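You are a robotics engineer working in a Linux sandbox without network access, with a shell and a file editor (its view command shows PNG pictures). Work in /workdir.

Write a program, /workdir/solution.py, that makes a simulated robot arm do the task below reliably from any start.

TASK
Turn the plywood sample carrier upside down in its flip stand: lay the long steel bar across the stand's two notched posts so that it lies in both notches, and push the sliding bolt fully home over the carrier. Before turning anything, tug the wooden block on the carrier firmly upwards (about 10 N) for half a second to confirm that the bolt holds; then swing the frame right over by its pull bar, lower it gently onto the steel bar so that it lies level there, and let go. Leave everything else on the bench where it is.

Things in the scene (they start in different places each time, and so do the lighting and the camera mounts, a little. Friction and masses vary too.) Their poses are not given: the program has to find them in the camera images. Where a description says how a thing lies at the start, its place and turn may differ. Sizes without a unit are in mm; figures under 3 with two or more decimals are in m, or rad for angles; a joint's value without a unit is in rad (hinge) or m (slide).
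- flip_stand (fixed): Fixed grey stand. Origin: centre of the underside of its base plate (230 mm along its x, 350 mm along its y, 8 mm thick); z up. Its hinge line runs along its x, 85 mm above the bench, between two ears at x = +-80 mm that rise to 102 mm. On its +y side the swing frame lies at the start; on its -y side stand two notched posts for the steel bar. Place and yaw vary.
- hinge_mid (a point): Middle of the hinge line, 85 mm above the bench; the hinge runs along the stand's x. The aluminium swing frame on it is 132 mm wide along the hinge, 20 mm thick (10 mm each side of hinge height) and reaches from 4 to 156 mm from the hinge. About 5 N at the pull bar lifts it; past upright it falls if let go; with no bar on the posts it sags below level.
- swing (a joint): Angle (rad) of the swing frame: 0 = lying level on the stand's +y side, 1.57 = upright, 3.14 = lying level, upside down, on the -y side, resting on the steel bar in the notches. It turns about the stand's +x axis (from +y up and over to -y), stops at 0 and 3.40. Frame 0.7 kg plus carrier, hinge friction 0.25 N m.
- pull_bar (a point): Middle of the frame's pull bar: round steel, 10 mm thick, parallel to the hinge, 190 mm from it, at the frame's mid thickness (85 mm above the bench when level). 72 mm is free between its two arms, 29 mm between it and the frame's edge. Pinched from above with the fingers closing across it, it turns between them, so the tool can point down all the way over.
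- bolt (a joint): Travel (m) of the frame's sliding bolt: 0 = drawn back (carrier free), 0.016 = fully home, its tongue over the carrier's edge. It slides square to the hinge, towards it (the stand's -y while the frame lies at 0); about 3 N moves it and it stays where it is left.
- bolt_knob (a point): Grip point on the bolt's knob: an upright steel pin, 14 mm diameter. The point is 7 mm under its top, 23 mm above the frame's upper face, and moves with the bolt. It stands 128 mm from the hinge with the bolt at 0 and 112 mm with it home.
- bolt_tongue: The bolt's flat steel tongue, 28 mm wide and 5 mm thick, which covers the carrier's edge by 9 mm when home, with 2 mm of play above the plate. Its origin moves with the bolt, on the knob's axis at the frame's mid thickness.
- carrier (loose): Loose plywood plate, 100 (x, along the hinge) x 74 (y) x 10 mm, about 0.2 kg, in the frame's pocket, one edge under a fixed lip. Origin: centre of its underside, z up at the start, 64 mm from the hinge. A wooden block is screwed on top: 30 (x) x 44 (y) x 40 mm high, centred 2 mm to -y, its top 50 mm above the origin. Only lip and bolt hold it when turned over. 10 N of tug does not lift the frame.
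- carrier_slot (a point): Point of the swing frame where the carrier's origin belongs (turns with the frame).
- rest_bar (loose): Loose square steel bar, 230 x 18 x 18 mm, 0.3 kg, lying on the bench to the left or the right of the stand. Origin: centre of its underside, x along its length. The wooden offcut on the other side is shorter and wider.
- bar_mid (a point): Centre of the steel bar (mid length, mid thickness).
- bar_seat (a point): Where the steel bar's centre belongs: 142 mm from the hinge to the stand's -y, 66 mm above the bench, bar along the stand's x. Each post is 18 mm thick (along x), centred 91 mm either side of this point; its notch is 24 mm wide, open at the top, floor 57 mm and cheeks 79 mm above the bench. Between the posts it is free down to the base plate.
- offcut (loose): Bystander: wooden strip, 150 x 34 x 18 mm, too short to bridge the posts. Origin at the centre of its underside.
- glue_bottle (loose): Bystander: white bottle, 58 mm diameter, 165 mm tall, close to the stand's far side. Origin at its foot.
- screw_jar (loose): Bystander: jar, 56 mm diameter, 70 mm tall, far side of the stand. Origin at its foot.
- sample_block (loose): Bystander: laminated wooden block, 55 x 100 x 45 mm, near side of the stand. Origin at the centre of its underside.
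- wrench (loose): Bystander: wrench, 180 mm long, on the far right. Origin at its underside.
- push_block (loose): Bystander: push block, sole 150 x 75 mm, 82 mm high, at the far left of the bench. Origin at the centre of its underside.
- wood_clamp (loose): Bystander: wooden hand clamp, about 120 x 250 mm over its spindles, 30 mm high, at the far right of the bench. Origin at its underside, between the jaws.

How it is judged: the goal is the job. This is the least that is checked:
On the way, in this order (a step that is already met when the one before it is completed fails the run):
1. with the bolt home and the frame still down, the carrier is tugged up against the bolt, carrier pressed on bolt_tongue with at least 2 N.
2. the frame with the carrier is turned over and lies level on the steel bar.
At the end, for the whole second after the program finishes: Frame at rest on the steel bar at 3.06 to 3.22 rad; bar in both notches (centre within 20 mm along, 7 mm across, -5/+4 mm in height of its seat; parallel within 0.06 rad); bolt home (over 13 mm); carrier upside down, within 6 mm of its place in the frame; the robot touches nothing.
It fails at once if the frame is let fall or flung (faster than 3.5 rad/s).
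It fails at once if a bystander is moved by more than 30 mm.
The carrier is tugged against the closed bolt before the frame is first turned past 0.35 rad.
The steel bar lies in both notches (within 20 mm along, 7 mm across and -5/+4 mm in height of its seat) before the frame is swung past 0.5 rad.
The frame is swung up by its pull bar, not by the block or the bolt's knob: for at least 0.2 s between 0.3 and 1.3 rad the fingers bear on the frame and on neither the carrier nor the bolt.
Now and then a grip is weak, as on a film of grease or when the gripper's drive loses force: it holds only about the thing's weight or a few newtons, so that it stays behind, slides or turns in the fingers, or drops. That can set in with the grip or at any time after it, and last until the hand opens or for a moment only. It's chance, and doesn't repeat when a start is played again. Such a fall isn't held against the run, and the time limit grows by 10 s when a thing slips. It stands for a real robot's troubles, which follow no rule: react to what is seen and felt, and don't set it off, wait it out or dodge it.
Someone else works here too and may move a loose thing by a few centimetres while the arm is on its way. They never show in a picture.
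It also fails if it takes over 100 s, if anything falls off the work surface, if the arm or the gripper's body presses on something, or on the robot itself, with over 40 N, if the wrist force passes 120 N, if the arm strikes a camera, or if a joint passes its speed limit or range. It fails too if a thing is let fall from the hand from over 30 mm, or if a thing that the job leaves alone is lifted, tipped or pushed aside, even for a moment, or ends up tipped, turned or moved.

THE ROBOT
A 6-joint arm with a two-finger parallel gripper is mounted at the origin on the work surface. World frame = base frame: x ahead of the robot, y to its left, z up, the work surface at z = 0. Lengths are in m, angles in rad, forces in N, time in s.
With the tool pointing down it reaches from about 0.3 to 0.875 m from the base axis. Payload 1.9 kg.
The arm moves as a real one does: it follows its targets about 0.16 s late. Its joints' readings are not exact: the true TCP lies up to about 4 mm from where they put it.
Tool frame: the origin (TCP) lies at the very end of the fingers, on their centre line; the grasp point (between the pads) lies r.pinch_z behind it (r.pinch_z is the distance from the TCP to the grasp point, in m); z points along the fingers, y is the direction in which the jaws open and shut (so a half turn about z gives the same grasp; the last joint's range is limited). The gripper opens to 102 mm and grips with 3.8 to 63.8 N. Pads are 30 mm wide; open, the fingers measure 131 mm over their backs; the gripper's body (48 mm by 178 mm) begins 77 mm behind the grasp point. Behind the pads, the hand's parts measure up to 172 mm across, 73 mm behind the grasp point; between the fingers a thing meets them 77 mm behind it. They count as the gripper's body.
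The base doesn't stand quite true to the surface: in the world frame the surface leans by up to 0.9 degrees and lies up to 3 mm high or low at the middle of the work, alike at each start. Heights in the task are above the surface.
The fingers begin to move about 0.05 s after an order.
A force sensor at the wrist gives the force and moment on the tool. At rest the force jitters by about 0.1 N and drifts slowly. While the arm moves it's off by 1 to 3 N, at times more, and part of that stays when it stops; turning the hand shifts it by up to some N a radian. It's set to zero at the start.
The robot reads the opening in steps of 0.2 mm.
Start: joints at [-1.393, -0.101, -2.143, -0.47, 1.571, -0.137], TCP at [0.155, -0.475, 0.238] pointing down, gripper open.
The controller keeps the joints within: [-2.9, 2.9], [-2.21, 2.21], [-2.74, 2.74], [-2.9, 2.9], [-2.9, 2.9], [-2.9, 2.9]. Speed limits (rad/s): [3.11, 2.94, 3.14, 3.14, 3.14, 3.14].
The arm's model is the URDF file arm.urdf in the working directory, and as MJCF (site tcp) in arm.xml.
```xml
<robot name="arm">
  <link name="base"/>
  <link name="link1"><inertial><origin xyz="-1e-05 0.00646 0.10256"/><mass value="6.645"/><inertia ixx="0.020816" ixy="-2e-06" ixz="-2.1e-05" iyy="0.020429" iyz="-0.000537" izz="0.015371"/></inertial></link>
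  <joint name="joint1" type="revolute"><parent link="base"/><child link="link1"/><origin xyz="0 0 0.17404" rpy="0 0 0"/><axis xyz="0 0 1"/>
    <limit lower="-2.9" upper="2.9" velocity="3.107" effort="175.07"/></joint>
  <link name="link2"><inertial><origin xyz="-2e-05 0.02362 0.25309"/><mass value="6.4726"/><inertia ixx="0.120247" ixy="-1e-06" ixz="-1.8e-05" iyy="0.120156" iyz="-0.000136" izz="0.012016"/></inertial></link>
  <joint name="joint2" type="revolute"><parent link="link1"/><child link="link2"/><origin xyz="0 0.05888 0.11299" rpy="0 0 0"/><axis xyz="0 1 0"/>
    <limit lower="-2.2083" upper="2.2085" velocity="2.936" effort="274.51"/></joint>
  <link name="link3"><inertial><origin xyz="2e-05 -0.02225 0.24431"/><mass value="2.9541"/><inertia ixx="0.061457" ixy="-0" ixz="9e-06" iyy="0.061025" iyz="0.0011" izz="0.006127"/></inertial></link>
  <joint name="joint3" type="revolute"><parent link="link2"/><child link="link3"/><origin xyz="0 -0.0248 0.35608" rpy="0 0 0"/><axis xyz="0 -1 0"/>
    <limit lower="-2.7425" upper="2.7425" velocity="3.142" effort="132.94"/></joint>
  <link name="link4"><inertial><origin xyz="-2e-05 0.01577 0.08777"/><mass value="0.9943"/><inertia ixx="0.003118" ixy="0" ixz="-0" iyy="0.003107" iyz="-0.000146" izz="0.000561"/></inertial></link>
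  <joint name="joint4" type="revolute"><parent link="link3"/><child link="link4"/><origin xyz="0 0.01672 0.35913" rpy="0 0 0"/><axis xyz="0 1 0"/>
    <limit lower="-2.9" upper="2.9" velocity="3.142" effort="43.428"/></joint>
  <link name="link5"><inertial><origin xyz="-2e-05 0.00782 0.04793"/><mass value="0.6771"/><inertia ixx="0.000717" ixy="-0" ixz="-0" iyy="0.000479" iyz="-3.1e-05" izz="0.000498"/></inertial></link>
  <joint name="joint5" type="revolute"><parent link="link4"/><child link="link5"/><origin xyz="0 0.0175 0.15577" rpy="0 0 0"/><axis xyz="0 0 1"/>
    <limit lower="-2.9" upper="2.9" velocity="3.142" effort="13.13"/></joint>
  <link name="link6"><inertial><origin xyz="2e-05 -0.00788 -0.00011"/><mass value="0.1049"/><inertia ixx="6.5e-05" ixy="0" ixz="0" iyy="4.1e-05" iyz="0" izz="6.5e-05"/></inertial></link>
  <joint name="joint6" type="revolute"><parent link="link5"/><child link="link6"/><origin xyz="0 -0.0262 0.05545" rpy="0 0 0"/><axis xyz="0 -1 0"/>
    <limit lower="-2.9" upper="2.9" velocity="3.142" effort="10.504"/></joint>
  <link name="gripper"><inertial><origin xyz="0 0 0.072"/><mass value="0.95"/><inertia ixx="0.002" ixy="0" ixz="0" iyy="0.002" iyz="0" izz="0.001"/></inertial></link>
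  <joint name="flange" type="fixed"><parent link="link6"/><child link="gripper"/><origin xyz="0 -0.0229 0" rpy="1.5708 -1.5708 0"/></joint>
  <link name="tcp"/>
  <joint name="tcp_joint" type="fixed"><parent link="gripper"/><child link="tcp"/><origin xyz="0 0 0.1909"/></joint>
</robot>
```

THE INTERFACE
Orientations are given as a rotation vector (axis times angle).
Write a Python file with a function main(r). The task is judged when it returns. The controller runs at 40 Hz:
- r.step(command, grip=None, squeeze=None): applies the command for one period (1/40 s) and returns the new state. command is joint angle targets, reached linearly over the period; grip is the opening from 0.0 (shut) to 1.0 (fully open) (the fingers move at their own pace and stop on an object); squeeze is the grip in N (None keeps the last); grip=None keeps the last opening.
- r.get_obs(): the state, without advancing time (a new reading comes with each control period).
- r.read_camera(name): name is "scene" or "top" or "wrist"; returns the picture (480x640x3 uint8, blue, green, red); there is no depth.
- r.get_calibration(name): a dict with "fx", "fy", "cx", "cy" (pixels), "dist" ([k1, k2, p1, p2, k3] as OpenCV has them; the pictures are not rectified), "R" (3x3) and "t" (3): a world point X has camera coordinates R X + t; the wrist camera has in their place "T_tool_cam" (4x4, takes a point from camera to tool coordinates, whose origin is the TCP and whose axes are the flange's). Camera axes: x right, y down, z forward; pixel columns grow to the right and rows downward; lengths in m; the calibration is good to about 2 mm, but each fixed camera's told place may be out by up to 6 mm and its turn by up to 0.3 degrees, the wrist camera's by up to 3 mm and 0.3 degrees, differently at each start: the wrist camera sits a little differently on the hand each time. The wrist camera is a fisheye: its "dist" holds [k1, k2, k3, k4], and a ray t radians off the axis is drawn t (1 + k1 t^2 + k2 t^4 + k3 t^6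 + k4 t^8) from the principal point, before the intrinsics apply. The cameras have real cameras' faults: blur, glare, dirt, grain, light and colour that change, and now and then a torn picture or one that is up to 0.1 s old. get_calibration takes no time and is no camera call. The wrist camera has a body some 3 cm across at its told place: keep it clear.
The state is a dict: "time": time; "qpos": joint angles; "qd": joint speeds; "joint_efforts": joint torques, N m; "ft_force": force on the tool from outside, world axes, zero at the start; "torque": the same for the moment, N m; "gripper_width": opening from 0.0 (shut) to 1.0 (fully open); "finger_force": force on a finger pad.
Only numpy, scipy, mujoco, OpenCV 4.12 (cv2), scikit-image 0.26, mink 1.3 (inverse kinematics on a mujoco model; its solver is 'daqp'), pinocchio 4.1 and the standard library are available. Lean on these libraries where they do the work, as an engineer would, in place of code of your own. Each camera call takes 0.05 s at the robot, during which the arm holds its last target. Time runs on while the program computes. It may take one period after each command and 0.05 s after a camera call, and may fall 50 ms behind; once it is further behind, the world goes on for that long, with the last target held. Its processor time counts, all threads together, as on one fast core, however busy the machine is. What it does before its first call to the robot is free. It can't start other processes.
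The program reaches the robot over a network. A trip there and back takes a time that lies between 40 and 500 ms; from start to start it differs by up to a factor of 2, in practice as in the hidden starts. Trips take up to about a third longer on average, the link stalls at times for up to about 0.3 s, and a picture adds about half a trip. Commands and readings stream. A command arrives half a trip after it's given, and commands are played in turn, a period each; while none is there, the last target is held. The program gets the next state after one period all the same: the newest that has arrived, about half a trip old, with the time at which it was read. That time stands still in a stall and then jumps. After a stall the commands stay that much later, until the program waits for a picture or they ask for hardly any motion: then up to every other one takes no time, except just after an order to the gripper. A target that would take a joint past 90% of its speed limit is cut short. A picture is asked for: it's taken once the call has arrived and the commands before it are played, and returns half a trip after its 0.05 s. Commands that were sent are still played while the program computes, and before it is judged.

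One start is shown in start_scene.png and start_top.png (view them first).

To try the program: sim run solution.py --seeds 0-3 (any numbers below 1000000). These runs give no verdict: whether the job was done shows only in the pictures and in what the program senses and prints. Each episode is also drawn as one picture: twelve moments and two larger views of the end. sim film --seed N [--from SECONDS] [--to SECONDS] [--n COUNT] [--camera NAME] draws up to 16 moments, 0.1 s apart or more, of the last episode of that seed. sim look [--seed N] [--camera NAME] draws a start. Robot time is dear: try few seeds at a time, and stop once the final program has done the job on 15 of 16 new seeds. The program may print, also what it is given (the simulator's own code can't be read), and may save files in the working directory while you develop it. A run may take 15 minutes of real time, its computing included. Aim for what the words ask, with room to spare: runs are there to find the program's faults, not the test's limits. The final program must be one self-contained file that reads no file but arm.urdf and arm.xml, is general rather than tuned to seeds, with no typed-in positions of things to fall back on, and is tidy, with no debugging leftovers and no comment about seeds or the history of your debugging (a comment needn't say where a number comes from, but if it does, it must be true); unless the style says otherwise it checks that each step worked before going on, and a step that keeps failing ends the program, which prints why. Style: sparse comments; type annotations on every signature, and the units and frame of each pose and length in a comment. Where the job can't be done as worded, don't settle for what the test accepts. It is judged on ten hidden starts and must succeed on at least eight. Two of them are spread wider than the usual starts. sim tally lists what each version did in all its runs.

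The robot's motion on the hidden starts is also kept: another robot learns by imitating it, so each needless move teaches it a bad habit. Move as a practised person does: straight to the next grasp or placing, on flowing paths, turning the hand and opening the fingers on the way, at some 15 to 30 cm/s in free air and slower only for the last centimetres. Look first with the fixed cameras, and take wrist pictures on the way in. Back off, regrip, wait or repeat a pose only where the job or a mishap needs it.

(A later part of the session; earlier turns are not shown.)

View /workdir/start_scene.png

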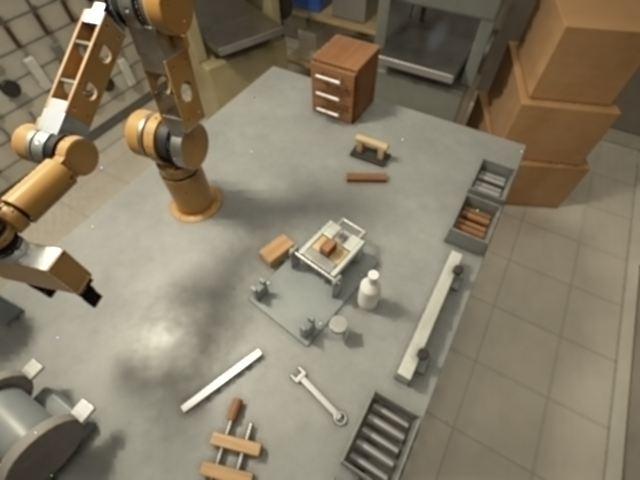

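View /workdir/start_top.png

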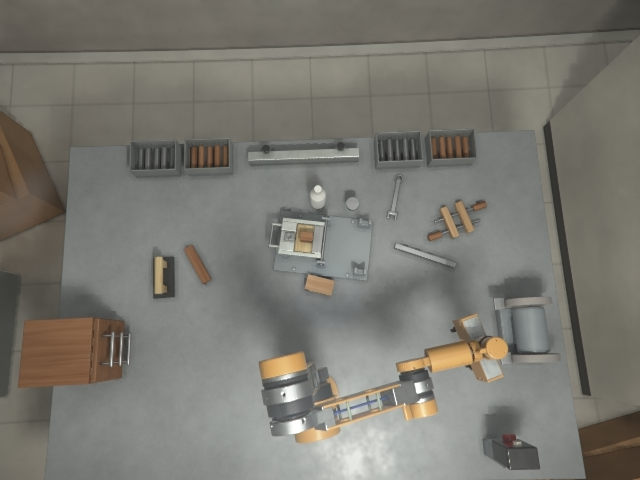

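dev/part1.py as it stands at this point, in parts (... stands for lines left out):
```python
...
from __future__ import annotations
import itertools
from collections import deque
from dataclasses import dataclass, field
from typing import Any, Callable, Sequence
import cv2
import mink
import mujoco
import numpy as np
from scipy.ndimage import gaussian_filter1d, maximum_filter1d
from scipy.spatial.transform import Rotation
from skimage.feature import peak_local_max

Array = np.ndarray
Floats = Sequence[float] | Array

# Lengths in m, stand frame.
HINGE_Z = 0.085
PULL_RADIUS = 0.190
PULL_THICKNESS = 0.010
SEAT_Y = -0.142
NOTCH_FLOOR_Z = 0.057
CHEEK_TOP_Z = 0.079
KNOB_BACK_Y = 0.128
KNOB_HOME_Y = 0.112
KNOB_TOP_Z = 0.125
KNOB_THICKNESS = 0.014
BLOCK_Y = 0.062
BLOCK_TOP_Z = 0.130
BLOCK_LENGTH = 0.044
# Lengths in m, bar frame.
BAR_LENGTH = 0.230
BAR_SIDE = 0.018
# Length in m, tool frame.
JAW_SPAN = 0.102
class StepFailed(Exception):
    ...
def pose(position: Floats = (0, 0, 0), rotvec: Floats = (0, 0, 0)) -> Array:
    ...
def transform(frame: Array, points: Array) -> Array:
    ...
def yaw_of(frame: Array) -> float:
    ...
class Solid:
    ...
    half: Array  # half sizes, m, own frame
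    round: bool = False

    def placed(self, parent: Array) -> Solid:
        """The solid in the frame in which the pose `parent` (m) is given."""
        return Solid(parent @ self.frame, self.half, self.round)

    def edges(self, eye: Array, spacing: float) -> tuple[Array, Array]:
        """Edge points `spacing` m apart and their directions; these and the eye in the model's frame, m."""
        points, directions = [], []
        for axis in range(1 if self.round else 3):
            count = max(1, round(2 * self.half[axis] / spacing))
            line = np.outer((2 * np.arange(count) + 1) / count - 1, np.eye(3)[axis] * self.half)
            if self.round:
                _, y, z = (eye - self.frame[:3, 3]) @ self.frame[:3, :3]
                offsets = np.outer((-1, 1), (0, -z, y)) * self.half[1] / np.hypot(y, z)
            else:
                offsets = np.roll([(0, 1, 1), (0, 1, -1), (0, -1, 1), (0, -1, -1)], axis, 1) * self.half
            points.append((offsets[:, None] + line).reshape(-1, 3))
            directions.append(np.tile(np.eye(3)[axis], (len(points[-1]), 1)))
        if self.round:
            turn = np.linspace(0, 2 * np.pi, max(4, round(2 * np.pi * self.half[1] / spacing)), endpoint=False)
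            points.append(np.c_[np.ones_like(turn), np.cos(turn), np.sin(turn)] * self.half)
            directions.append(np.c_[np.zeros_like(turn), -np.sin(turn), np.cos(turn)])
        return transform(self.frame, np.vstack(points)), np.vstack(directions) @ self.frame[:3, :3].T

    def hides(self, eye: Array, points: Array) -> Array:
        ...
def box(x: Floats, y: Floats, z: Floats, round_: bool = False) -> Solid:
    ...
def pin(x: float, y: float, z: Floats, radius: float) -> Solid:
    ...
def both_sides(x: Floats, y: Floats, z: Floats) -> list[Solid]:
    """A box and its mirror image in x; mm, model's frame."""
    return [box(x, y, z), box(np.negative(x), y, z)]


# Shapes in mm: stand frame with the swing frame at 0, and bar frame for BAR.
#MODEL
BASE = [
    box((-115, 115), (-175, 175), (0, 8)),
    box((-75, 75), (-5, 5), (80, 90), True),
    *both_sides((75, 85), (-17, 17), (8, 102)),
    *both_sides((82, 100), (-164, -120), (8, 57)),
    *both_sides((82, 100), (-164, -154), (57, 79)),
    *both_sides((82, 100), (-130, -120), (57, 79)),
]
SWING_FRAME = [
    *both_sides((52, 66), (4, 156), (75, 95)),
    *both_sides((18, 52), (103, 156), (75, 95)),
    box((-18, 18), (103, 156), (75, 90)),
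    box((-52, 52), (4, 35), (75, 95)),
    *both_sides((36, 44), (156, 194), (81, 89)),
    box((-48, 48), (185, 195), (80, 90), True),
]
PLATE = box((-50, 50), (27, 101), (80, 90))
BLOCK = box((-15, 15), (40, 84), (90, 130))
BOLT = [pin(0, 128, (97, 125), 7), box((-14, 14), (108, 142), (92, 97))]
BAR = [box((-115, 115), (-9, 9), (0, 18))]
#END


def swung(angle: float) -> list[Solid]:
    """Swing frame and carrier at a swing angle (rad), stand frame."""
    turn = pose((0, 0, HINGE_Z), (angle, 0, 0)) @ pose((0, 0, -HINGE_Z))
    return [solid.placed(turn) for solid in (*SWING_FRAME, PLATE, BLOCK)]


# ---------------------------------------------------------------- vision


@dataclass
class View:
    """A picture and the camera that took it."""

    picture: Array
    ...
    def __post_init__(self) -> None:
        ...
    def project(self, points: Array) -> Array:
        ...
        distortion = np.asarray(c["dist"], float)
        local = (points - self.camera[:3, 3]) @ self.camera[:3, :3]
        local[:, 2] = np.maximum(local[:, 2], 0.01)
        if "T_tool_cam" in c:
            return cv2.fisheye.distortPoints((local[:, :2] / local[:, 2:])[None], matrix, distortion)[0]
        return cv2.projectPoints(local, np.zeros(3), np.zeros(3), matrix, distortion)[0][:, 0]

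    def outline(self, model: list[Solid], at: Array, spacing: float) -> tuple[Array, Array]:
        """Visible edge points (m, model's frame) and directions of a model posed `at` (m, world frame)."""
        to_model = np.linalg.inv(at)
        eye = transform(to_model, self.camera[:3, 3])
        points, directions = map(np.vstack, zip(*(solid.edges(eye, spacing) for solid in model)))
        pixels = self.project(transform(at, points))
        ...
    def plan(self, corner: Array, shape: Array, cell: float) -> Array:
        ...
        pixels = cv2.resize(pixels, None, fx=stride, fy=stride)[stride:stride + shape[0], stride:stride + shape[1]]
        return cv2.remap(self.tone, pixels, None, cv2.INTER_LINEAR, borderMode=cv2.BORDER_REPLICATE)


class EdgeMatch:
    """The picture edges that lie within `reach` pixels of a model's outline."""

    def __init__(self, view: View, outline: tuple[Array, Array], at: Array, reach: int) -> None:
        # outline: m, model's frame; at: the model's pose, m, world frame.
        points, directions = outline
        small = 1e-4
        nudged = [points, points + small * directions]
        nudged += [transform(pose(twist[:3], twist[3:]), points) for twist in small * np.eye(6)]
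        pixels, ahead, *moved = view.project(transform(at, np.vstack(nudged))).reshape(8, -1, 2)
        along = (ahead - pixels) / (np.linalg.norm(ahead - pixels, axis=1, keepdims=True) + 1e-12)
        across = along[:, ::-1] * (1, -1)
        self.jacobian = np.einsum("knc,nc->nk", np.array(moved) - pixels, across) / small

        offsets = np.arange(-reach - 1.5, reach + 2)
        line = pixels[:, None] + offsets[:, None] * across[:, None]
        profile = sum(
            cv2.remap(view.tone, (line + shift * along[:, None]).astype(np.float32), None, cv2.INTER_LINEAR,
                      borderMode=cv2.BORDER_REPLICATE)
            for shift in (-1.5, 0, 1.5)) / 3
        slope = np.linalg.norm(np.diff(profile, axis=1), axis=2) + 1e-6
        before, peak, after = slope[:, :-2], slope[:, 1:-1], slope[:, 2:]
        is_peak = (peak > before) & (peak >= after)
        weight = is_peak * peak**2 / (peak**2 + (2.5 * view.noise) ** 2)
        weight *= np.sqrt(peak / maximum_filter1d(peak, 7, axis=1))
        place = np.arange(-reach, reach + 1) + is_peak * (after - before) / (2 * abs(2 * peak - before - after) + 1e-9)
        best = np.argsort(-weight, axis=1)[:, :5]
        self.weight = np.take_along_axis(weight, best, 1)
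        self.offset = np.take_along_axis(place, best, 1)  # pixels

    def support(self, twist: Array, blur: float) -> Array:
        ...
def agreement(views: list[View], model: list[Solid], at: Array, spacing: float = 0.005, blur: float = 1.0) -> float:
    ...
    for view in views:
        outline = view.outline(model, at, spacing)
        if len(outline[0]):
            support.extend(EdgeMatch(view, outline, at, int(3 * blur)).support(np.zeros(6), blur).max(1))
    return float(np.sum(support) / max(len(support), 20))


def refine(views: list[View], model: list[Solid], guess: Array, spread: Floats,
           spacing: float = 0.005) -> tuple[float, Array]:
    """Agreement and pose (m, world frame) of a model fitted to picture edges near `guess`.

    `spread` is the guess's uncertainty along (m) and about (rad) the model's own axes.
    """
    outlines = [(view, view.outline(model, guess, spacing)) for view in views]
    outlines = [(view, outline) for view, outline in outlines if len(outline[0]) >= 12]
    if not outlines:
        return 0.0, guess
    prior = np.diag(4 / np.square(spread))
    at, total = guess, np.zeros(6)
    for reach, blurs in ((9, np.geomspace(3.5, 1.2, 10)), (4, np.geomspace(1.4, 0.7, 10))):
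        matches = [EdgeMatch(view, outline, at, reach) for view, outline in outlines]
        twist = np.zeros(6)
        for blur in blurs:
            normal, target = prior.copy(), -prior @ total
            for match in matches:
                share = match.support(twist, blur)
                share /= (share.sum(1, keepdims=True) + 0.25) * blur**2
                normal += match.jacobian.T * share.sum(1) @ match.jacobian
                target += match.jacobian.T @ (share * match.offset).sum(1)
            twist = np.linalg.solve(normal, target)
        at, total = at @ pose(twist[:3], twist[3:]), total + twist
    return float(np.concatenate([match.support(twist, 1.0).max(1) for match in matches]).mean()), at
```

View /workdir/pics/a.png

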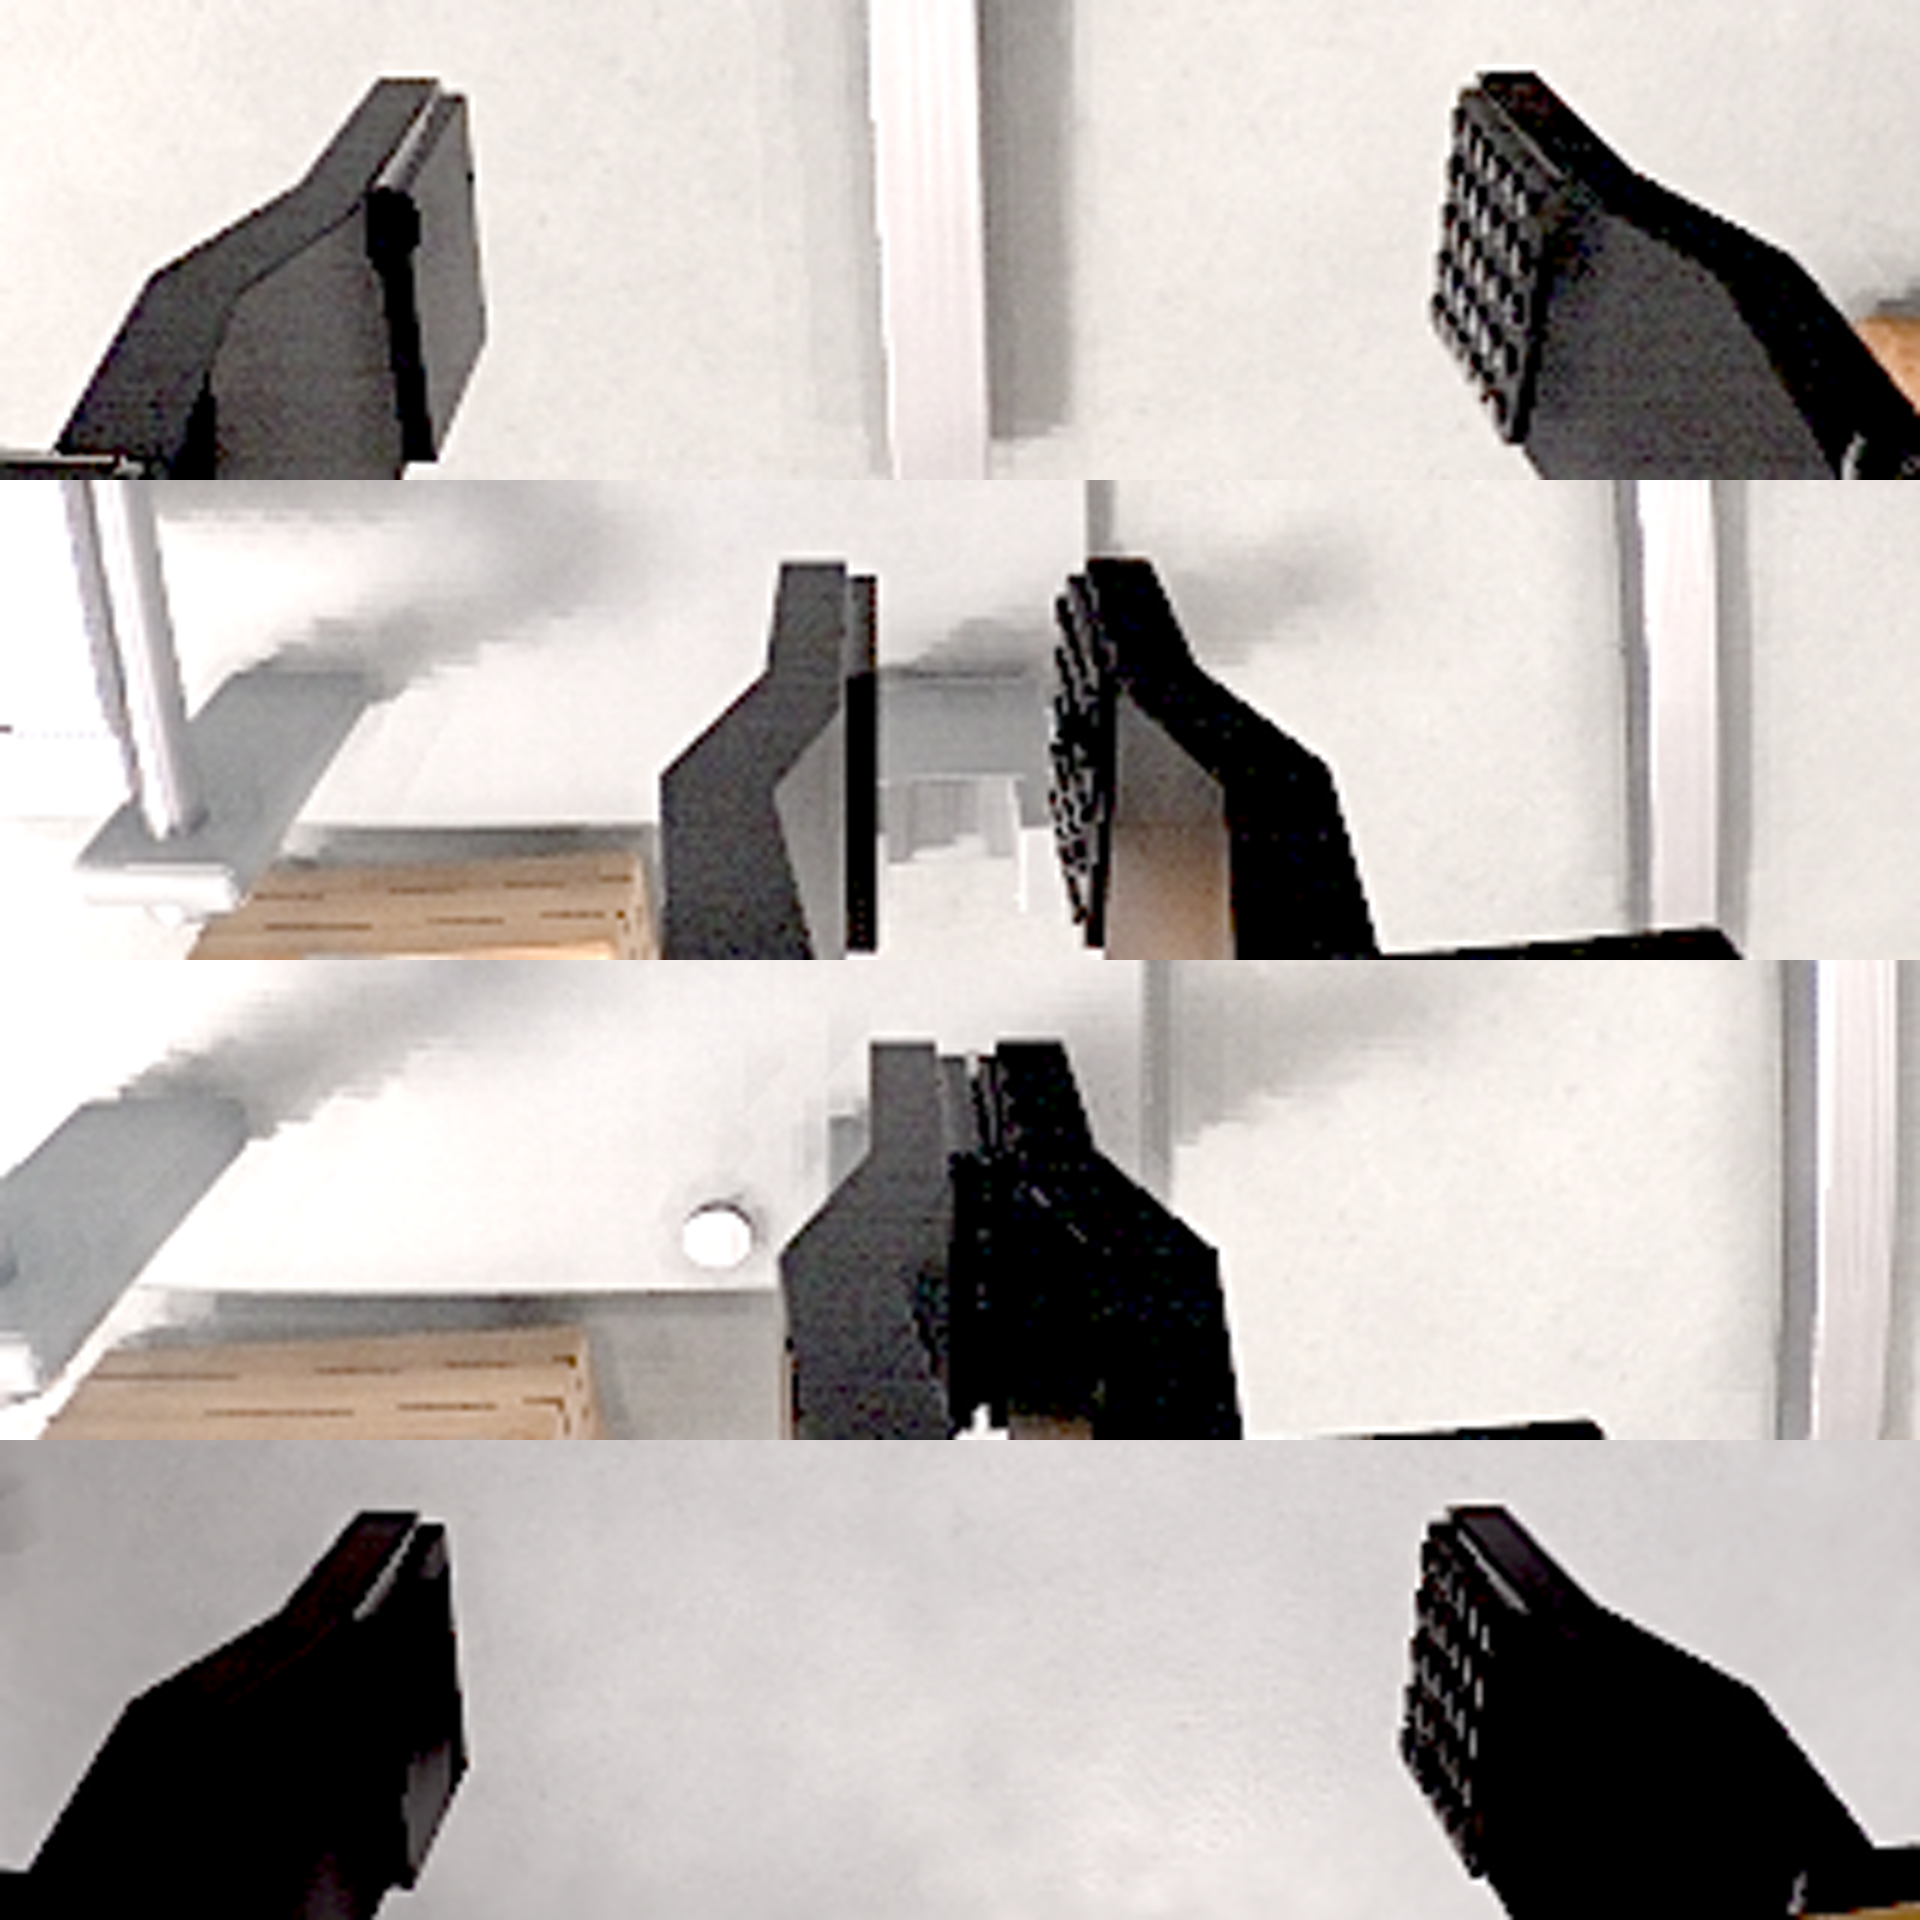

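```bash
cd /workdir; cat > dev/fing2.py <<'E'
import sys,pickle;sys.path.insert(0,'dev')
from part1 import *
from scipy.optimize import least_squares
np.set_printoptions(precision=2,suppress=True,linewidth=200)
c,pics,log=pickle.load(open('data/p1.pkl','rb'))
obs=[(0,[(438,78),(378,78),(300,180),(152,276)],[(1478,73),(1535,72),(1635,170),(1790,255)]),
(1,[(846,563),(781,563),(768,668),(660,776)],[(1087,560),(1152,560),(1197,666),(1330,766)]),
(2,[(935,1042),(871,1042),(871,1150),(780,1255)],[(997,1042),(1062,1042),(1093,1148),(1218,1250)])]
def res(x):
    T=pose(x[:3]/1e3)@c['T_tool_cam'];v.camera=T;r=[]
    P=np.array([[15,x[3],0],[15,x[4],0],[15,x[5],x[6]],[15,x[7],x[8]]])
    for i,L,R in obs:
        h=pics[i][2]['gripper_width']*51
        for s,px in((-1,L),(1,R)):
            r.append(v.project((P+(0,h,0))*(1,s,1)/1e3)-((np.array(px)-(0,480*i))/6-.5+(170,262)))
    return np.ravel(r)
v=View(pics[0][0],c,np.eye(4))
s=least_squares(res,[0,0,0,3,9,9,-24,15,-40]);print(s.x,s.fun.std(),abs(s.fun).max())
E
python3 dev/fing2.py
cat > dev/align.py <<'E'
import cv2,numpy as np,pickle,glob
d=pickle.load(open(glob.glob('data/p0_*')[0],'rb'))
def feat(im):
    g=np.log(cv2.cvtColor(im,cv2.COLOR_BGR2GRAY).astype('f4')+10);return cv2.GaussianBlur(g,(0,0),1)-cv2.GaussianBlur(g,(0,0),5)
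sift=cv2.SIFT_create(contrastThreshold=.01)
u8=lambda f:np.clip(128+f/f.std()*35,0,255).astype('u1')
polys={'top':[(60,125),(545,115),(590,480),(470,480),(470,290),(200,300),(200,480),(40,480)],'scene':[(270,55),(540,135),(410,480),(0,480),(0,300),(150,170)]}
out={}
for n in('top','scene'):
    m=np.zeros((480,640),'u1');cv2.fillPoly(m,[np.array(polys[n])],255)
    k0,d0=sift.detectAndCompute(u8(feat(cv2.imread(f'looks/{n}_0.png'))),m)
    for s in range(80):
        im=cv2.imread(f'looks/{n}_{s}.png');k,dd=sift.detectAndCompute(u8(feat(im)),None)
        p0=np.array([a.pt for a in k0]);p=np.array([a.pt for a in k])
        mask=(np.linalg.norm(p0[:,None]-p,axis=2)<28).astype('u1')
        ms=[a for a in cv2.BFMatcher().match(d0,dd,mask) if a.distance<220]
        H,inl=cv2.estimateAffine2D(p[[a.trainIdx for a in ms]],p0[[a.queryIdx for a in ms]],ransacReprojThreshold=1.5)
        if inl.sum()<15:print(n,s,inl.sum())
        cv2.imwrite(f'looks/al_{n}_{s}.png',cv2.warpAffine(im,H,(640,480),flags=cv2.INTER_LANCZOS4,borderMode=cv2.BORDER_REPLICATE))
E
python3 dev/align.py
```

```text
[  0.88  -1.95   0.92   2.96   9.5    9.47 -27.49  16.42 -47.85] 0.29651908751966416 0.8327074506445342
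top 3 14
top 6 14
top 7 12
top 14 6
top 15 7
top 18 12
top 21 11
top 23 13
top 25 8
top 27 9
top 28 6
top 34 13
top 38 11
top 39 7
top 42 8
top 53 10
top 59 13
top 62 12
top 63 14
top 69 8
top 73 8
top 75 9
top 79 8
scene 14 14
scene 21 13
scene 23 11
scene 25 10
scene 28 9
scene 34 11
scene 36 14
scene 38 13
scene 39 12
scene 42 10
scene 65 14
scene 73 9
scene 75 12
scene 79 8
```

```bash
cd /workdir; cat > dev/align.py <<'E'
import cv2,numpy as np
def feat(im,s):
    g=cv2.GaussianBlur(np.sqrt(im.astype('f4')+4),(0,0),1.2)
    m=np.sqrt((cv2.Sobel(g,-1,1,0)**2+cv2.Sobel(g,-1,0,1)**2).sum(2));m=m/(m+np.percentile(m,85)*2).astype('f4')
    return cv2.GaussianBlur(m,(0,0),s)-cv2.GaussianBlur(m,(0,0),s*4)
polys={'top':([(55,125),(548,115),(590,470),(40,470)],[(130,178),(520,170),(520,470),(130,470)]),'scene':([(270,55),(540,135),(410,470),(10,470),(10,320),(170,180)],[(250,130),(440,130),(440,250),(340,470),(100,470),(100,260),(230,230)])}
for n in('top','scene'):
    m=np.zeros((480,640),'u1');cv2.fillPoly(m,[np.array(polys[n][0])],255);cv2.fillPoly(m,[np.array(polys[n][1])],0)
    ref=cv2.imread(f'looks/{n}_0.png')
    for s in range(80):
        im=cv2.imread(f'looks/{n}_{s}.png');H=np.eye(2,3,dtype='f4')
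        for sg,mo in((6,cv2.MOTION_EUCLIDEAN),(3,cv2.MOTION_AFFINE),(1.5,cv2.MOTION_AFFINE)):
            cc,H=cv2.findTransformECC(feat(ref,sg),feat(im,sg),H,mo,(3,25,1e-4),m,1)
        if cc<.6:print(n,s,round(cc,2),end='; ')
        cv2.imwrite(f'looks/al_{n}_{s}.png',cv2.warpAffine(im,H,(640,480),flags=cv2.INTER_LANCZOS4|cv2.WARP_INVERSE_MAP,borderMode=cv2.BORDER_REPLICATE))
E
python3 dev/align.py
python3 - <<'E'
import re
s=open('dev/part1.py').read()
a=s.index('#MODEL');b=s.index('#END')+5
s=s[:a]+'''BASE = [
    box((-115, 115), (-175, 175), (0, 8)),
    box((-76, 76), (-5.5, 5.5), (79.5, 90.5), True),
    *both_sides((75.5, 84.5), (-16, 16), (8, 102)),
    *both_sides((82, 100), (-164, -120), (8, 57)),
    *both_sides((82, 100), (-164, -154), (57, 79)),
    *both_sides((82, 100), (-130, -120), (57, 79)),
    *(pin(x, y, (8, 13), 5.5) for x in (-103, 103) for y in (-100, 100)),
]
SWING_FRAME = [
    *both_sides((54, 66), (4, 156), (75, 95)),
    *both_sides((19, 54), (103.5, 156), (75, 95)),
    box((-19, 19), (103.5, 156), (75, 90)),
    box((-54, 54), (4, 39), (75, 95)),
    *both_sides((36, 44), (156, 194), (80.5, 89.5)),
    box((-49, 49), (185, 195), (80, 90), True),
]
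CARRIER = [box((-50, 50), (39, 101), (81, 91)), box((-15, 15), (40, 84), (91, 131))]
BOLT = [pin(0, 128, (98, 125), 7), box((-14, 14), (108, 144), (93, 98))]
STAND = BASE + SWING_FRAME + CARRIER
BAR = [box((-115, 115), (-9, 9), (0, 18))]
'''+s[b:]
s=s.replace("(*SWING_FRAME, PLATE, BLOCK)]","SWING_FRAME + CARRIER]").replace("BLOCK_TOP_Z = 0.130","BLOCK_TOP_Z = 0.131")
s=s.replace('''# ---------------------------------------------------------------- vision
''','''def hand_shape(opening: float) -> list[Solid]:
    """The gripper's body and fingers at an opening (m), tool frame."""
    pad = 500 * opening  # mm
    fingers = [box((-17, 17), side * (pad + np.array(y)), z)
               for side in (-1, 1) for y, z in (((-1, 11), (-28, 1)), ((3, 18), (-90, -28)))]
    return [box((-24, 24), (-130, 130), (-190, -86)), *fingers]


# ---------------------------------------------------------------- vision
''')
a=s.index('def refine(');b=s.index('    outlines = [(view, outline) for')
s=s[:a]+'''def fit(outlines: list[tuple[View, Outline]], guess: Array, spread: Floats) -> Fit:
    """Agreement and pose (m, world frame) of outlines fitted to picture edges near the pose `guess`.

    `spread` is the guess's uncertainty along (m) and about (rad) the model's own axes.
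    """
'''+s[b:]
s=s.replace("Floats = Sequence[float] | Array\n","Floats = Sequence[float] | Array\nOutline = tuple[Array, Array]  # edge points (m, model's frame) and their directions\nFit = tuple[float, Array]  # agreement with the pictures (0 to 1) and pose (m, world frame)\n")
s=s.replace("spacing: float) -> tuple[Array, Array]","spacing: float) -> Outline").replace("outline: tuple[Array, Array]","outline: Outline")
open('dev/part1.py','w').write(s)
E
cat > dev/part2.py <<'E'


def best_fit(views: list[View], model: list[Solid], guesses: list[Array], spread: Floats, spacing: float) -> Fit:
    """The best of the fits that start from several poses (m, world frame), with edge points `spacing` m apart."""
    fits = [fit([(view, view.outline(model, guess, spacing)) for view in views], guess, spread) for guess in guesses]
    return max(fits, key=lambda result: result[0], default=(0.0, np.eye(4)))


def edge_field(view: View, plan: Array) -> Array:
    """Edge direction in a plan as a doubled-angle vector, of length near 1 on clear edges."""
    down, right = (cv2.Scharr(plan, -1, *order, scale=1 / 32) for order in ((0, 1), (1, 0)))
    xx, yy, xy = (cv2.GaussianBlur(cv2.transform(product, np.ones((1, 3))), (0, 0), 0.8)
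                  for product in (down * down, right * right, down * right))
    energy = xx + yy
    scale = 0.7 * energy + 0.3 * cv2.dilate(energy, np.ones((5, 5))) + (1.5 * view.noise) ** 2
    return np.dstack([(xx - yy) / scale, 2 * xy / scale])


def woodiness(plan: Array) -> Array:
    """0 where a plan has the bench's grey, up to 1 where it has the colour of wood."""
    warmth = (plan[..., 2] - plan[..., 0]) / (plan[..., 2] + plan[..., 0])
    return np.clip((warmth - np.median(warmth) - 0.04) / 0.05, 0, 1)


def search(views: list[View], model: list[Solid], centre: Array, span: Floats, yaws: Array, cell: float,
           count: int, allowed: Callable[[Array], Array] | None = None) -> list[Fit]:
    """The best level placings of the stand or the bar around the pose `centre` (m, world frame).

    Tries shifts of up to `span` (m, world x and y) in steps of `cell` m, and turns `yaws` (rad).
    `allowed` says which places (m, world frame) count.
    """
    is_bar = model is BAR
    height, radius = (BAR_SIDE, 0.155) if is_bar else (HINGE_Z, 0.235)  # m, model's frame
    shifts, margin = np.ceil(np.divide(span, cell)).astype(int), int(radius / cell)
    middle = centre[:3, 3] + (0, 0, height)
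    turned = [pose(centre[:3, 3], (0, 0, yaw)) @ pose(-centre[:3, 3]) @ centre for yaw in yaws]
    scores = np.zeros((len(yaws), *(2 * shifts + 1)), np.float32)
    for view in views:
        eye = view.camera[:3, 3]
        plan = view.plan(middle - np.append(shifts + margin, 0) * cell, 2 * (shifts + margin) + 1, cell)
        edges = edge_field(view, plan)
        if is_bar:
            edges *= 1 - cv2.dilate(woodiness(plan), np.ones((3, 3)))[..., None]
        for index, at in enumerate(turned):
            if is_bar:
                points, directions, weights = bar_pattern(cell)
            elif index % 8 == 0:
                points, directions = view.outline(model, at, 0.005)
                weights = np.full(len(points), 1 / max(len(points), 1))
            rays = transform(at, np.array([points, points + 1e-3 * directions])) - eye
            here, ahead = (eye + rays * (middle[2] - eye[2]) / rays[..., 2:] - middle)[..., :2] / cell
            doubled = 2 * np.arctan2(*(ahead - here).T[::-1])
            template = np.zeros((2 * margin + 1, 2 * margin + 1, 2), np.float32)
            cells = np.clip(np.rint(here).astype(int) + margin, 0, 2 * margin)
            np.add.at(template, tuple(cells.T), -weights[:, None] * np.c_[np.cos(doubled), np.sin(doubled)])
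            score = cv2.matchTemplate(edges, template, cv2.TM_CCORR)
            # Two cameras' calibrations disagree by a few cells.
            scores[index] += cv2.blur(cv2.dilate(score, np.ones((5, 5))), (3, 3)) if len(views) > 1 else score
    grid = np.stack(np.meshgrid(*(np.arange(-n, n + 1) * cell for n in shifts), 0.0, indexing="ij"), -1)[:, :, 0]
    best = scores.max(0) / len(views) * (allowed(centre[:3, 3] + grid) if allowed else 1)
    peaks = peak_local_max(best, min_distance=4, num_peaks=count, threshold_rel=0.5, exclude_border=False)
    return [(float(best[i, j]), pose(grid[i, j]) @ turned[scores[:, i, j].argmax()]) for i, j in peaks]


def bar_pattern(spacing: float) -> tuple[Array, Array, Array]:
    """Points (m, bar frame), directions and weights of the bar's top edges; edges that run on count against it."""
    along = np.arange(-0.150, 0.150, spacing)
    along -= along.mean()
    sides = np.array([(x, y, BAR_SIDE) for x in along for y in (-BAR_SIDE / 2, BAR_SIDE / 2)])
    ends = np.array([(x, y, BAR_SIDE) for x in (-BAR_LENGTH / 2, BAR_LENGTH / 2) for y in (-0.004, 0, 0.004)])
    on_bar = abs(sides[:, 0]) < BAR_LENGTH / 2
    weights = np.r_[np.where(on_bar, 0.85, -1.2) / on_bar.sum(), np.full(len(ends), 0.15 / len(ends))]
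    return np.vstack([sides, ends]), np.repeat(np.eye(3)[:2], (len(sides), len(ends)), 0), weights


def within_reach(places: Array) -> Array:
    """Which places (m, world frame) the tool reaches pointing down."""
    distance = np.linalg.norm(places[..., :2], axis=-1)
    return (distance > 0.3) & (distance < 0.875)


def find_stand(views: list[View]) -> Array:
    """Rough pose of the stand (m, world frame) from the fixed cameras."""
    found = search(views, STAND, pose((0.58, 0, 0)), (0.28, 0.4), np.arange(-1, 1.01, 0.05), 0.005, 1, within_reach)
    if not found or found[0][0] < 0.15:
        raise StepFailed("the stand is not to be seen")
    return found[0][1]


def find_bars(views: list[View], stand: Array) -> list[Fit]:
    """Likely poses of the bar on the bench (m, world frame), best first, given the stand's pose."""

    def beside_stand(places: Array) -> Array:
        return within_reach(places) & (abs(transform(np.linalg.inv(stand), places)[..., 1]) > 0.195)

    return search(views, BAR, pose((0.52, 0, 0)), (0.3, 0.75), np.arange(0, np.pi, 0.06), 0.004, 8, beside_stand)


def fit_camera_mount(picture: Array, calibration: dict[str, Any], opening: float) -> Fit:
    """The wrist camera's pose (m, tool frame) from the outline of the fingers at an opening (m)."""
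    # The side of a finger that faces the camera: mm, tool frame with y from the pad's face.
    profile = np.array([(15, 3, 0), (15, 9.5, 0), (15, 9.5, -27.5), (15, 16.4, -47.9), (15, 16.4, -70)])
    profile = profile / 1000 + (0, opening / 2, 0)
    points, directions = [], []
    for side in (-1, 1):
        for start, end in itertools.pairwise(profile * (1, side, 1)):
            points.extend(np.linspace(start, end, 12)[2:-2])
            directions.extend([(end - start) / np.linalg.norm(end - start)] * 8)
    told = np.asarray(calibration["T_tool_cam"])
    outlines = [(View(picture, calibration, told), (np.array(points), np.array(directions)))]
    guesses = [pose((x, y, 0)) for x in (-0.002, 0.002) for y in (-0.003, 0, 0.003)]
    score, tool = max((fit(outlines, guess, [0.004] * 3 + [0.005] * 3) for guess in guesses), key=lambda f: f[0])
    return score, np.linalg.inv(tool) @ told
E
cat > dev/tcoarse.py <<'E'
import sys,pickle,glob,time;sys.path.insert(0,'dev')
from vis import *
cv2.setNumThreads(1)
np.set_printoptions(precision=3,suppress=True,linewidth=200)
d=pickle.load(open(glob.glob('data/p0_*')[0],'rb'));out=[]
for s in range(80):
    V=[]
    for n in('top','scene'):
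        c=d[n][0];T=np.eye(4);T[:3,:3]=c['R'];T[:3,3]=c['t'];V.append(View(cv2.imread(f'looks/al_{n}_{s}.png'),c,np.linalg.inv(T)))
    t=time.process_time();f=search(V, STAND, pose((0.58, 0, 0)), (0.28, 0.4), np.arange(-1, 1.01, 0.05), 0.005, 5, within_reach);S=f[0][1];t1=time.process_time();B=find_bars(V,S);t2=time.process_time()
    nx=lambda f:next((round(a,2) for a,b in f if np.linalg.norm(b[:3,3]-f[0][1][:3,3])>.05),0)
    print(s,'%.2f'%f[0][0],nx(f),S[:2,3],'%.2f'%yaw_of(S),'| %.2f'%B[0][0],nx(B),B[0][1][:2,3],'%.2f  t %.2f %.2f'%(yaw_of(B[0][1]),t1-t,t2-t1))
    im=V[0].picture.copy()
    for m,T in((STAND,S),(BAR,B[0][1])):
        for p in V[0].project(transform(T,V[0].outline(m,T,.015)[0])):im[int(round(p[1])),int(round(p[0]))]=(0,0,255)
    out.append(im[165:325,130:510])
    if s<24:
        c=d['wrist'][0];sc,T=fit_camera_mount(cv2.imread(f'looks/wrist_{s}.png'),c,.102);print('     mount %.2f'%sc,(T-c['T_tool_cam'])[:3,3]*1e3)
for k in(0,1):cv2.imwrite(f'pics/c{k}.png',np.vstack([np.hstack(out[40*k+i*5:40*k+i*5+5]) for i in range(8)]))
E
cat dev/part1.py dev/part2.py > dev/vis.py; OMP_NUM_THREADS=1 python3 dev/tcoarse.py
```

```text
top 3 0.56; top 6 0.6; top 7 0.54; top 8 0.57; top 12 0.57; top 14 0.54; top 18 0.6; top 20 0.57; top 21 0.5; top 22 0.56; top 23 0.53; top 25 0.52; top 27 0.54; top 28 0.56; top 36 0.5; top 38 0.51; top 41 0.57; top 42 0.48; top 44 0.58; top 47 0.52; top 49 0.52; top 52 0.59; top 59 0.44; top 60 0.6; top 63 0.53; top 65 0.47; top 69 0.58; top 72 0.56; top 73 0.56; top 74 0.57; top 75 0.57; top 79 0.58; scene 7 0.53; scene 8 0.55; scene 14 0.57; scene 15 0.5; scene 16 0.59; scene 19 0.57; scene 21 0.58; scene 23 0.53; scene 25 0.54; scene 27 0.56; scene 28 0.52; scene 30 0.52; scene 34 0.58; scene 36 0.52; scene 38 0.47; scene 39 0.56; scene 42 0.53; scene 44 0.58; scene 49 0.6; scene 54 0.56; scene 63 0.55; scene 65 0.56; scene 69 0.55; scene 70 0.52; scene 73 0.51; scene 75 0.48; scene 76 0.6; scene 78 0.6; scene 79 0.53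; 0 0.33 0 [0.595 0.045] 0.10 | 0.85 0.75 [ 0.5  -0.28] 0.24  t 0.34 1.00
     mount 0.88 [ 1.579 -2.023 -0.292]
1 0.32 0 [ 0.535 -0.12 ] -0.25 | 0.79 0.63 [0.452 0.252] 0.90  t 0.36 0.95
     mount 0.88 [ 1.092  0.986 -0.688]
2 0.29 0 [ 0.455 -0.13 ] -0.25 | 0.76 0.43 [0.464 0.452] 2.40  t 0.36 0.98
     mount 0.87 [ 1.988 -1.263 -1.16 ]
3 0.30 0 [ 0.48 -0.02] -0.30 | 0.84 0.49 [0.516 0.472] 3.00  t 0.38 1.10
     mount 0.87 [-0.268 -1.131  0.383]
4 0.29 0 [0.48 0.1 ] -0.30 | 0.85 0.61 [ 0.568 -0.412] 2.10  t 0.46 1.07
     mount 0.88 [-0.663 -1.16  -3.086]
5 0.28 0 [0.465 0.12 ] -0.15 | 0.75 0.54 [ 0.592 -0.38 ] 2.58  t 0.41 1.06
     mount 0.86 [-2.281 -1.673 -1.945]
6 0.29 0 [0.5   0.055] -0.10 | 0.68 0.39 [0.384 0.404] 2.10  t 0.38 1.11
     mount 0.86 [-0.043 -1.963  1.373]
7 0.27 0 [0.555 0.07 ] 0.00 | 0.84 0.51 [ 0.544 -0.4  ] 2.10  t 0.39 1.11
     mount 0.88 [-0.009 -0.324 -0.316]
8 0.31 0 [ 0.54 -0.03] 0.20 | 0.87 0.56 [0.536 0.356] 1.14  t 0.38 1.06
     mount 0.88 [ 0.67  -0.003 -0.554]
9 0.29 0.16 [0.51  0.045] 0.15 | 0.77 0.64 [ 0.476 -0.416] 1.08  t 0.40 1.05
     mount 0.87 [-0.11  -2.337 -0.118]
10 0.30 0.16 [0.45 0.04] 0.10 | 0.81 0.7 [ 0.476 -0.304] 0.30  t 0.38 1.06
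     mount 0.87 [ 1.689  0.867 -2.533]
11 0.30 0 [ 0.585 -0.105] -0.35 | 0.79 0.44 [ 0.432 -0.452] 0.90  t 0.38 1.12
     mount 0.86 [ 2.252 -2.009 -1.666]
12 0.34 0 [0.595 0.035] -0.25 | 0.81 0.47 [ 0.54 -0.4 ] 1.68  t 0.42 1.11
     mount 0.88 [-0.985 -0.849  0.629]
13 0.34 0 [ 0.55  -0.035] -0.15 | 0.82 0.43 [0.5   0.292] 0.24  t 0.39 1.12
     mount 0.87 [ 0.077 -2.468  0.242]
14 0.32 0 [0.52 0.05] 0.25 | 0.79 0.56 [0.524 0.436] 1.14  t 0.38 1.13
     mount 0.87 [ 1.271 -1.8   -0.627]
15 0.33 0 [0.63  0.015] -0.10 | 0.77 0.52 [0.48  0.288] 3.12  t 0.42 1.13
     mount 0.87 [-0.534  1.729  0.88 ]
16 0.30 0 [0.505 0.07 ] 0.00 | 0.78 0.48 [ 0.432 -0.472] 0.24  t 0.40 1.14
     mount 0.88 [ 1.558 -0.573  0.322]
17 0.32 0 [0.57  0.105] 0.10 | 0.74 0.71 [0.332 0.724] 1.50  t 0.41 1.17
     mount 0.87 [-1.806 -0.435  0.773]
18 0.31 0 [0.59  0.025] -0.30 | 0.87 0.5 [ 0.444 -0.408] 1.74  t 0.43 1.03
     mount 0.86 [ 1.647 -1.388  1.048]
19 0.32 0 [0.475 0.085] -0.05 | 0.81 0.47 [ 0.504 -0.276] 2.10  t 0.38 1.11
     mount 0.87 [ 0.686  0.583 -0.949]
20 0.28 0.15 [ 0.5   -0.115] 0.00 | 0.83 0.57 [0.448 0.38 ] 0.24  t 0.40 1.12
     mount 0.88 [-0.297 -1.164  0.135]
21 0.30 0 [ 0.605 -0.115] -0.30 | 0.77 0.46 [0.508 0.316] 2.22  t 0.39 1.15
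     mount 0.87 [-1.093 -1.135 -0.158]
22 0.32 0 [ 0.565 -0.11 ] -0.25 | 0.75 0.53 [0.356 0.416] 2.40  t 0.41 1.12
     mount 0.86 [ 0.887 -1.556 -1.638]
23 0.31 0 [ 0.52 -0.09] -0.25 | 0.82 0.52 [0.536 0.412] 1.26  t 0.38 1.10
     mount 0.89 [ 0.683 -1.302  0.985]
24 0.34 0 [ 0.51 -0.04] 0.00 | 0.88 0.56 [ 0.348 -0.3  ] 1.92  t 0.38 1.11
25 0.32 0 [ 0.555 -0.12 ] -0.10 | 0.83 0.47 [ 0.468 -0.396] 2.46  t 0.40 1.11
26 0.29 0 [0.61 0.01] 0.15 | 0.87 0.55 [0.396 0.444] 0.24  t 0.42 1.13
27 0.31 0 [ 0.595 -0.09 ] -0.15 | 0.87 0.54 [ 0.408 -0.324] 2.46  t 0.40 1.12
28 0.28 0 [ 0.475 -0.125] 0.05 | 0.85 0 [0.44  0.236] 1.44  t 0.45 1.07
29 0.30 0 [ 0.465 -0.075] -0.15 | 0.86 0.47 [ 0.512 -0.432] 0.18  t 0.38 1.06
30 0.31 0 [0.495 0.1  ] 0.05 | 0.74 0.47 [ 0.58  -0.404] 3.00  t 0.36 1.08
31 0.34 0 [ 0.605 -0.055] -0.20 | 0.91 0.47 [ 0.544 -0.316] 0.00  t 0.41 1.07
32 0.33 0 [0.55  0.105] -0.10 | 0.78 0.48 [0.448 0.46 ] 1.86  t 0.42 1.11
33 0.34 0 [0.535 0.03 ] -0.30 | 0.85 0.55 [0.436 0.312] 1.26  t 0.43 1.11
34 0.33 0 [0.545 0.125] 0.10 | 0.80 0.49 [ 0.504 -0.432] 0.36  t 0.40 1.12
35 0.30 0 [0.475 0.01 ] 0.30 | 0.76 0.66 [0.516 0.44 ] 2.04  t 0.42 1.16
36 0.33 0 [0.525 0.045] -0.10 | 0.78 0.49 [ 0.468 -0.376] 0.24  t 0.45 1.15
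37 0.33 0 [0.585 0.075] 0.15 | 0.71 0.5 [0.376 0.316] 1.14  t 0.40 1.16
38 0.33 0 [0.61 0.02] 0.10 | 0.83 0.48 [ 0.528 -0.388] 2.28  t 0.41 1.15
39 0.30 0 [0.475 0.115] -0.15 | 0.84 0.49 [ 0.468 -0.304] 1.44  t 0.40 1.08
40 0.34 0 [ 0.6  -0.07] -0.30 | 0.80 0.55 [ 0.48  -0.396] 0.84  t 0.40 0.99
41 0.30 0 [0.495 0.105] 0.20 | 0.80 0.53 [ 0.512 -0.288] 1.26  t 0.37 1.01
42 0.32 0 [ 0.56  -0.035] 0.10 | 0.74 0.49 [ 0.516 -0.408] 0.18  t 0.38 1.11
43 0.33 0 [ 0.53  -0.045] 0.25 | 0.81 0.53 [ 0.452 -0.504] 2.22  t 0.38 1.13
44 0.31 0 [0.61 0.1 ] -0.05 | 0.79 0.48 [ 0.44 -0.34] 0.78  t 0.37 1.04
45 0.28 0 [0.54 0.09] 0.25 | 0.74 0.43 [0.416 0.404] 0.54  t 0.36 1.10
46 0.30 0 [ 0.5   -0.045] 0.30 | 0.77 0.45 [0.528 0.3  ] 0.12  t 0.40 1.10
47 0.28 0 [0.46  0.015] -0.05 | 0.82 0.48 [ 0.456 -0.368] 3.00  t 0.41 1.16
48 0.34 0 [0.53 0.03] 0.15 | 0.84 0.49 [ 0.36 -0.44] 1.44  t 0.43 1.09
49 0.29 0 [ 0.62  -0.085] 0.10 | 0.74 0.55 [0.412 0.436] 2.04  t 0.39 1.13
50 0.35 0 [0.55  0.095] 0.35 | 0.77 0.57 [0.464 0.384] 2.88  t 0.38 1.06
51 0.27 0.14 [ 0.48 -0.02] -0.20 | 0.79 0.72 [ 0.412 -0.484] 1.50  t 0.39 1.11
52 0.34 0 [ 0.575 -0.04 ] -0.35 | 0.86 0.48 [0.496 0.32 ] 1.32  t 0.42 1.10
53 0.35 0 [0.61 0.08] 0.30 | 0.82 0.48 [ 0.552 -0.3  ] 2.64  t 0.44 1.19
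54 0.28 0 [ 0.46 -0.02] 0.05 | 0.85 0.51 [ 0.54  -0.416] 0.96  t 0.39 1.10
55 0.31 0.16 [0.555 0.01 ] 0.00 | 0.71 0.67 [0.428 0.748] 1.56  t 0.43 1.10
56 0.27 0.14 [ 0.545 -0.01 ] 0.10 | 0.83 0.47 [ 0.628 -0.336] 2.76  t 0.38 1.14
57 0.30 0.15 [0.515 0.05 ] -0.30 | 0.79 0.59 [0.432 0.344] 0.60  t 0.41 1.13
58 0.30 0 [ 0.45  -0.055] -0.20 | 0.78 0.53 [0.576 0.256] 0.78  t 0.40 1.06
59 0.28 0 [0.465 0.015] -0.05 | 0.85 0.51 [ 0.468 -0.324] 3.00  t 0.42 1.07
60 0.35 0 [ 0.595 -0.03 ] -0.30 | 0.87 0 [0.388 0.484] 0.54  t 0.41 1.10
61 0.29 0 [0.585 0.08 ] 0.15 | 0.84 0.53 [ 0.36  -0.268] 0.96  t 0.40 1.11
62 0.33 0 [ 0.605 -0.015] 0.30 | 0.70 0.5 [0.436 0.368] 2.64  t 0.40 1.12
63 0.27 0 [0.485 0.07 ] -0.10 | 0.84 0.53 [ 0.536 -0.268] 2.82  t 0.41 1.10
64 0.31 0 [ 0.55 -0.06] -0.10 | 0.88 0.66 [ 0.54  -0.368] 2.04  t 0.42 1.09
65 0.33 0 [ 0.565 -0.015] -0.30 | 0.80 0.47 [ 0.476 -0.372] 0.24  t 0.36 1.03
66 0.30 0 [ 0.495 -0.06 ] 0.10 | 0.89 0.54 [ 0.432 -0.428] 0.66  t 0.44 1.03
67 0.28 0 [0.455 0.09 ] 0.05 | 0.76 0.76 [0.36 0.34] 0.24  t 0.37 1.10
68 0.32 0 [0.47 0.  ] 0.10 | 0.86 0.6 [ 0.544 -0.348] 1.56  t 0.38 1.09
69 0.32 0 [ 0.485 -0.025] 0.25 | 0.83 0.47 [0.368 0.34 ] 3.06  t 0.39 1.12
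70 0.32 0 [0.555 0.08 ] 0.25 | 0.78 0.55 [0.428 0.46 ] 2.70  t 0.38 1.11
71 0.32 0 [ 0.485 -0.11 ] 0.10 | 0.84 0.54 [0.48  0.464] 2.40  t 0.42 1.12
72 0.30 0 [ 0.59  -0.005] -0.25 | 0.78 0.48 [0.432 0.424] 2.58  t 0.42 1.03
73 0.31 0 [ 0.6  -0.03] 0.35 | 0.78 0.54 [ 0.428 -0.384] 1.14  t 0.36 1.09
74 0.33 0 [ 0.58 -0.03] 0.10 | 0.73 0.53 [0.564 0.336] 2.88  t 0.36 1.09
75 0.33 0.16 [ 0.61  -0.055] 0.15 | 0.90 0 [0.568 0.316] 0.06  t 0.37 1.12
76 0.32 0 [0.58 0.08] 0.15 | 0.75 0.43 [ 0.468 -0.304] 2.64  t 0.36 1.09
77 0.29 0 [0.495 0.075] -0.10 | 0.88 0.47 [ 0.496 -0.26 ] 1.50  t 0.38 1.01
78 0.31 0 [0.55  0.015] -0.20 | 0.78 0.5 [ 0.58  -0.348] 1.98  t 0.36 1.03
79 0.33 0 [ 0.565 -0.015] -0.30 | 0.77 0.46 [ 0.52 -0.36] 1.08  t 0.43 1.05
```

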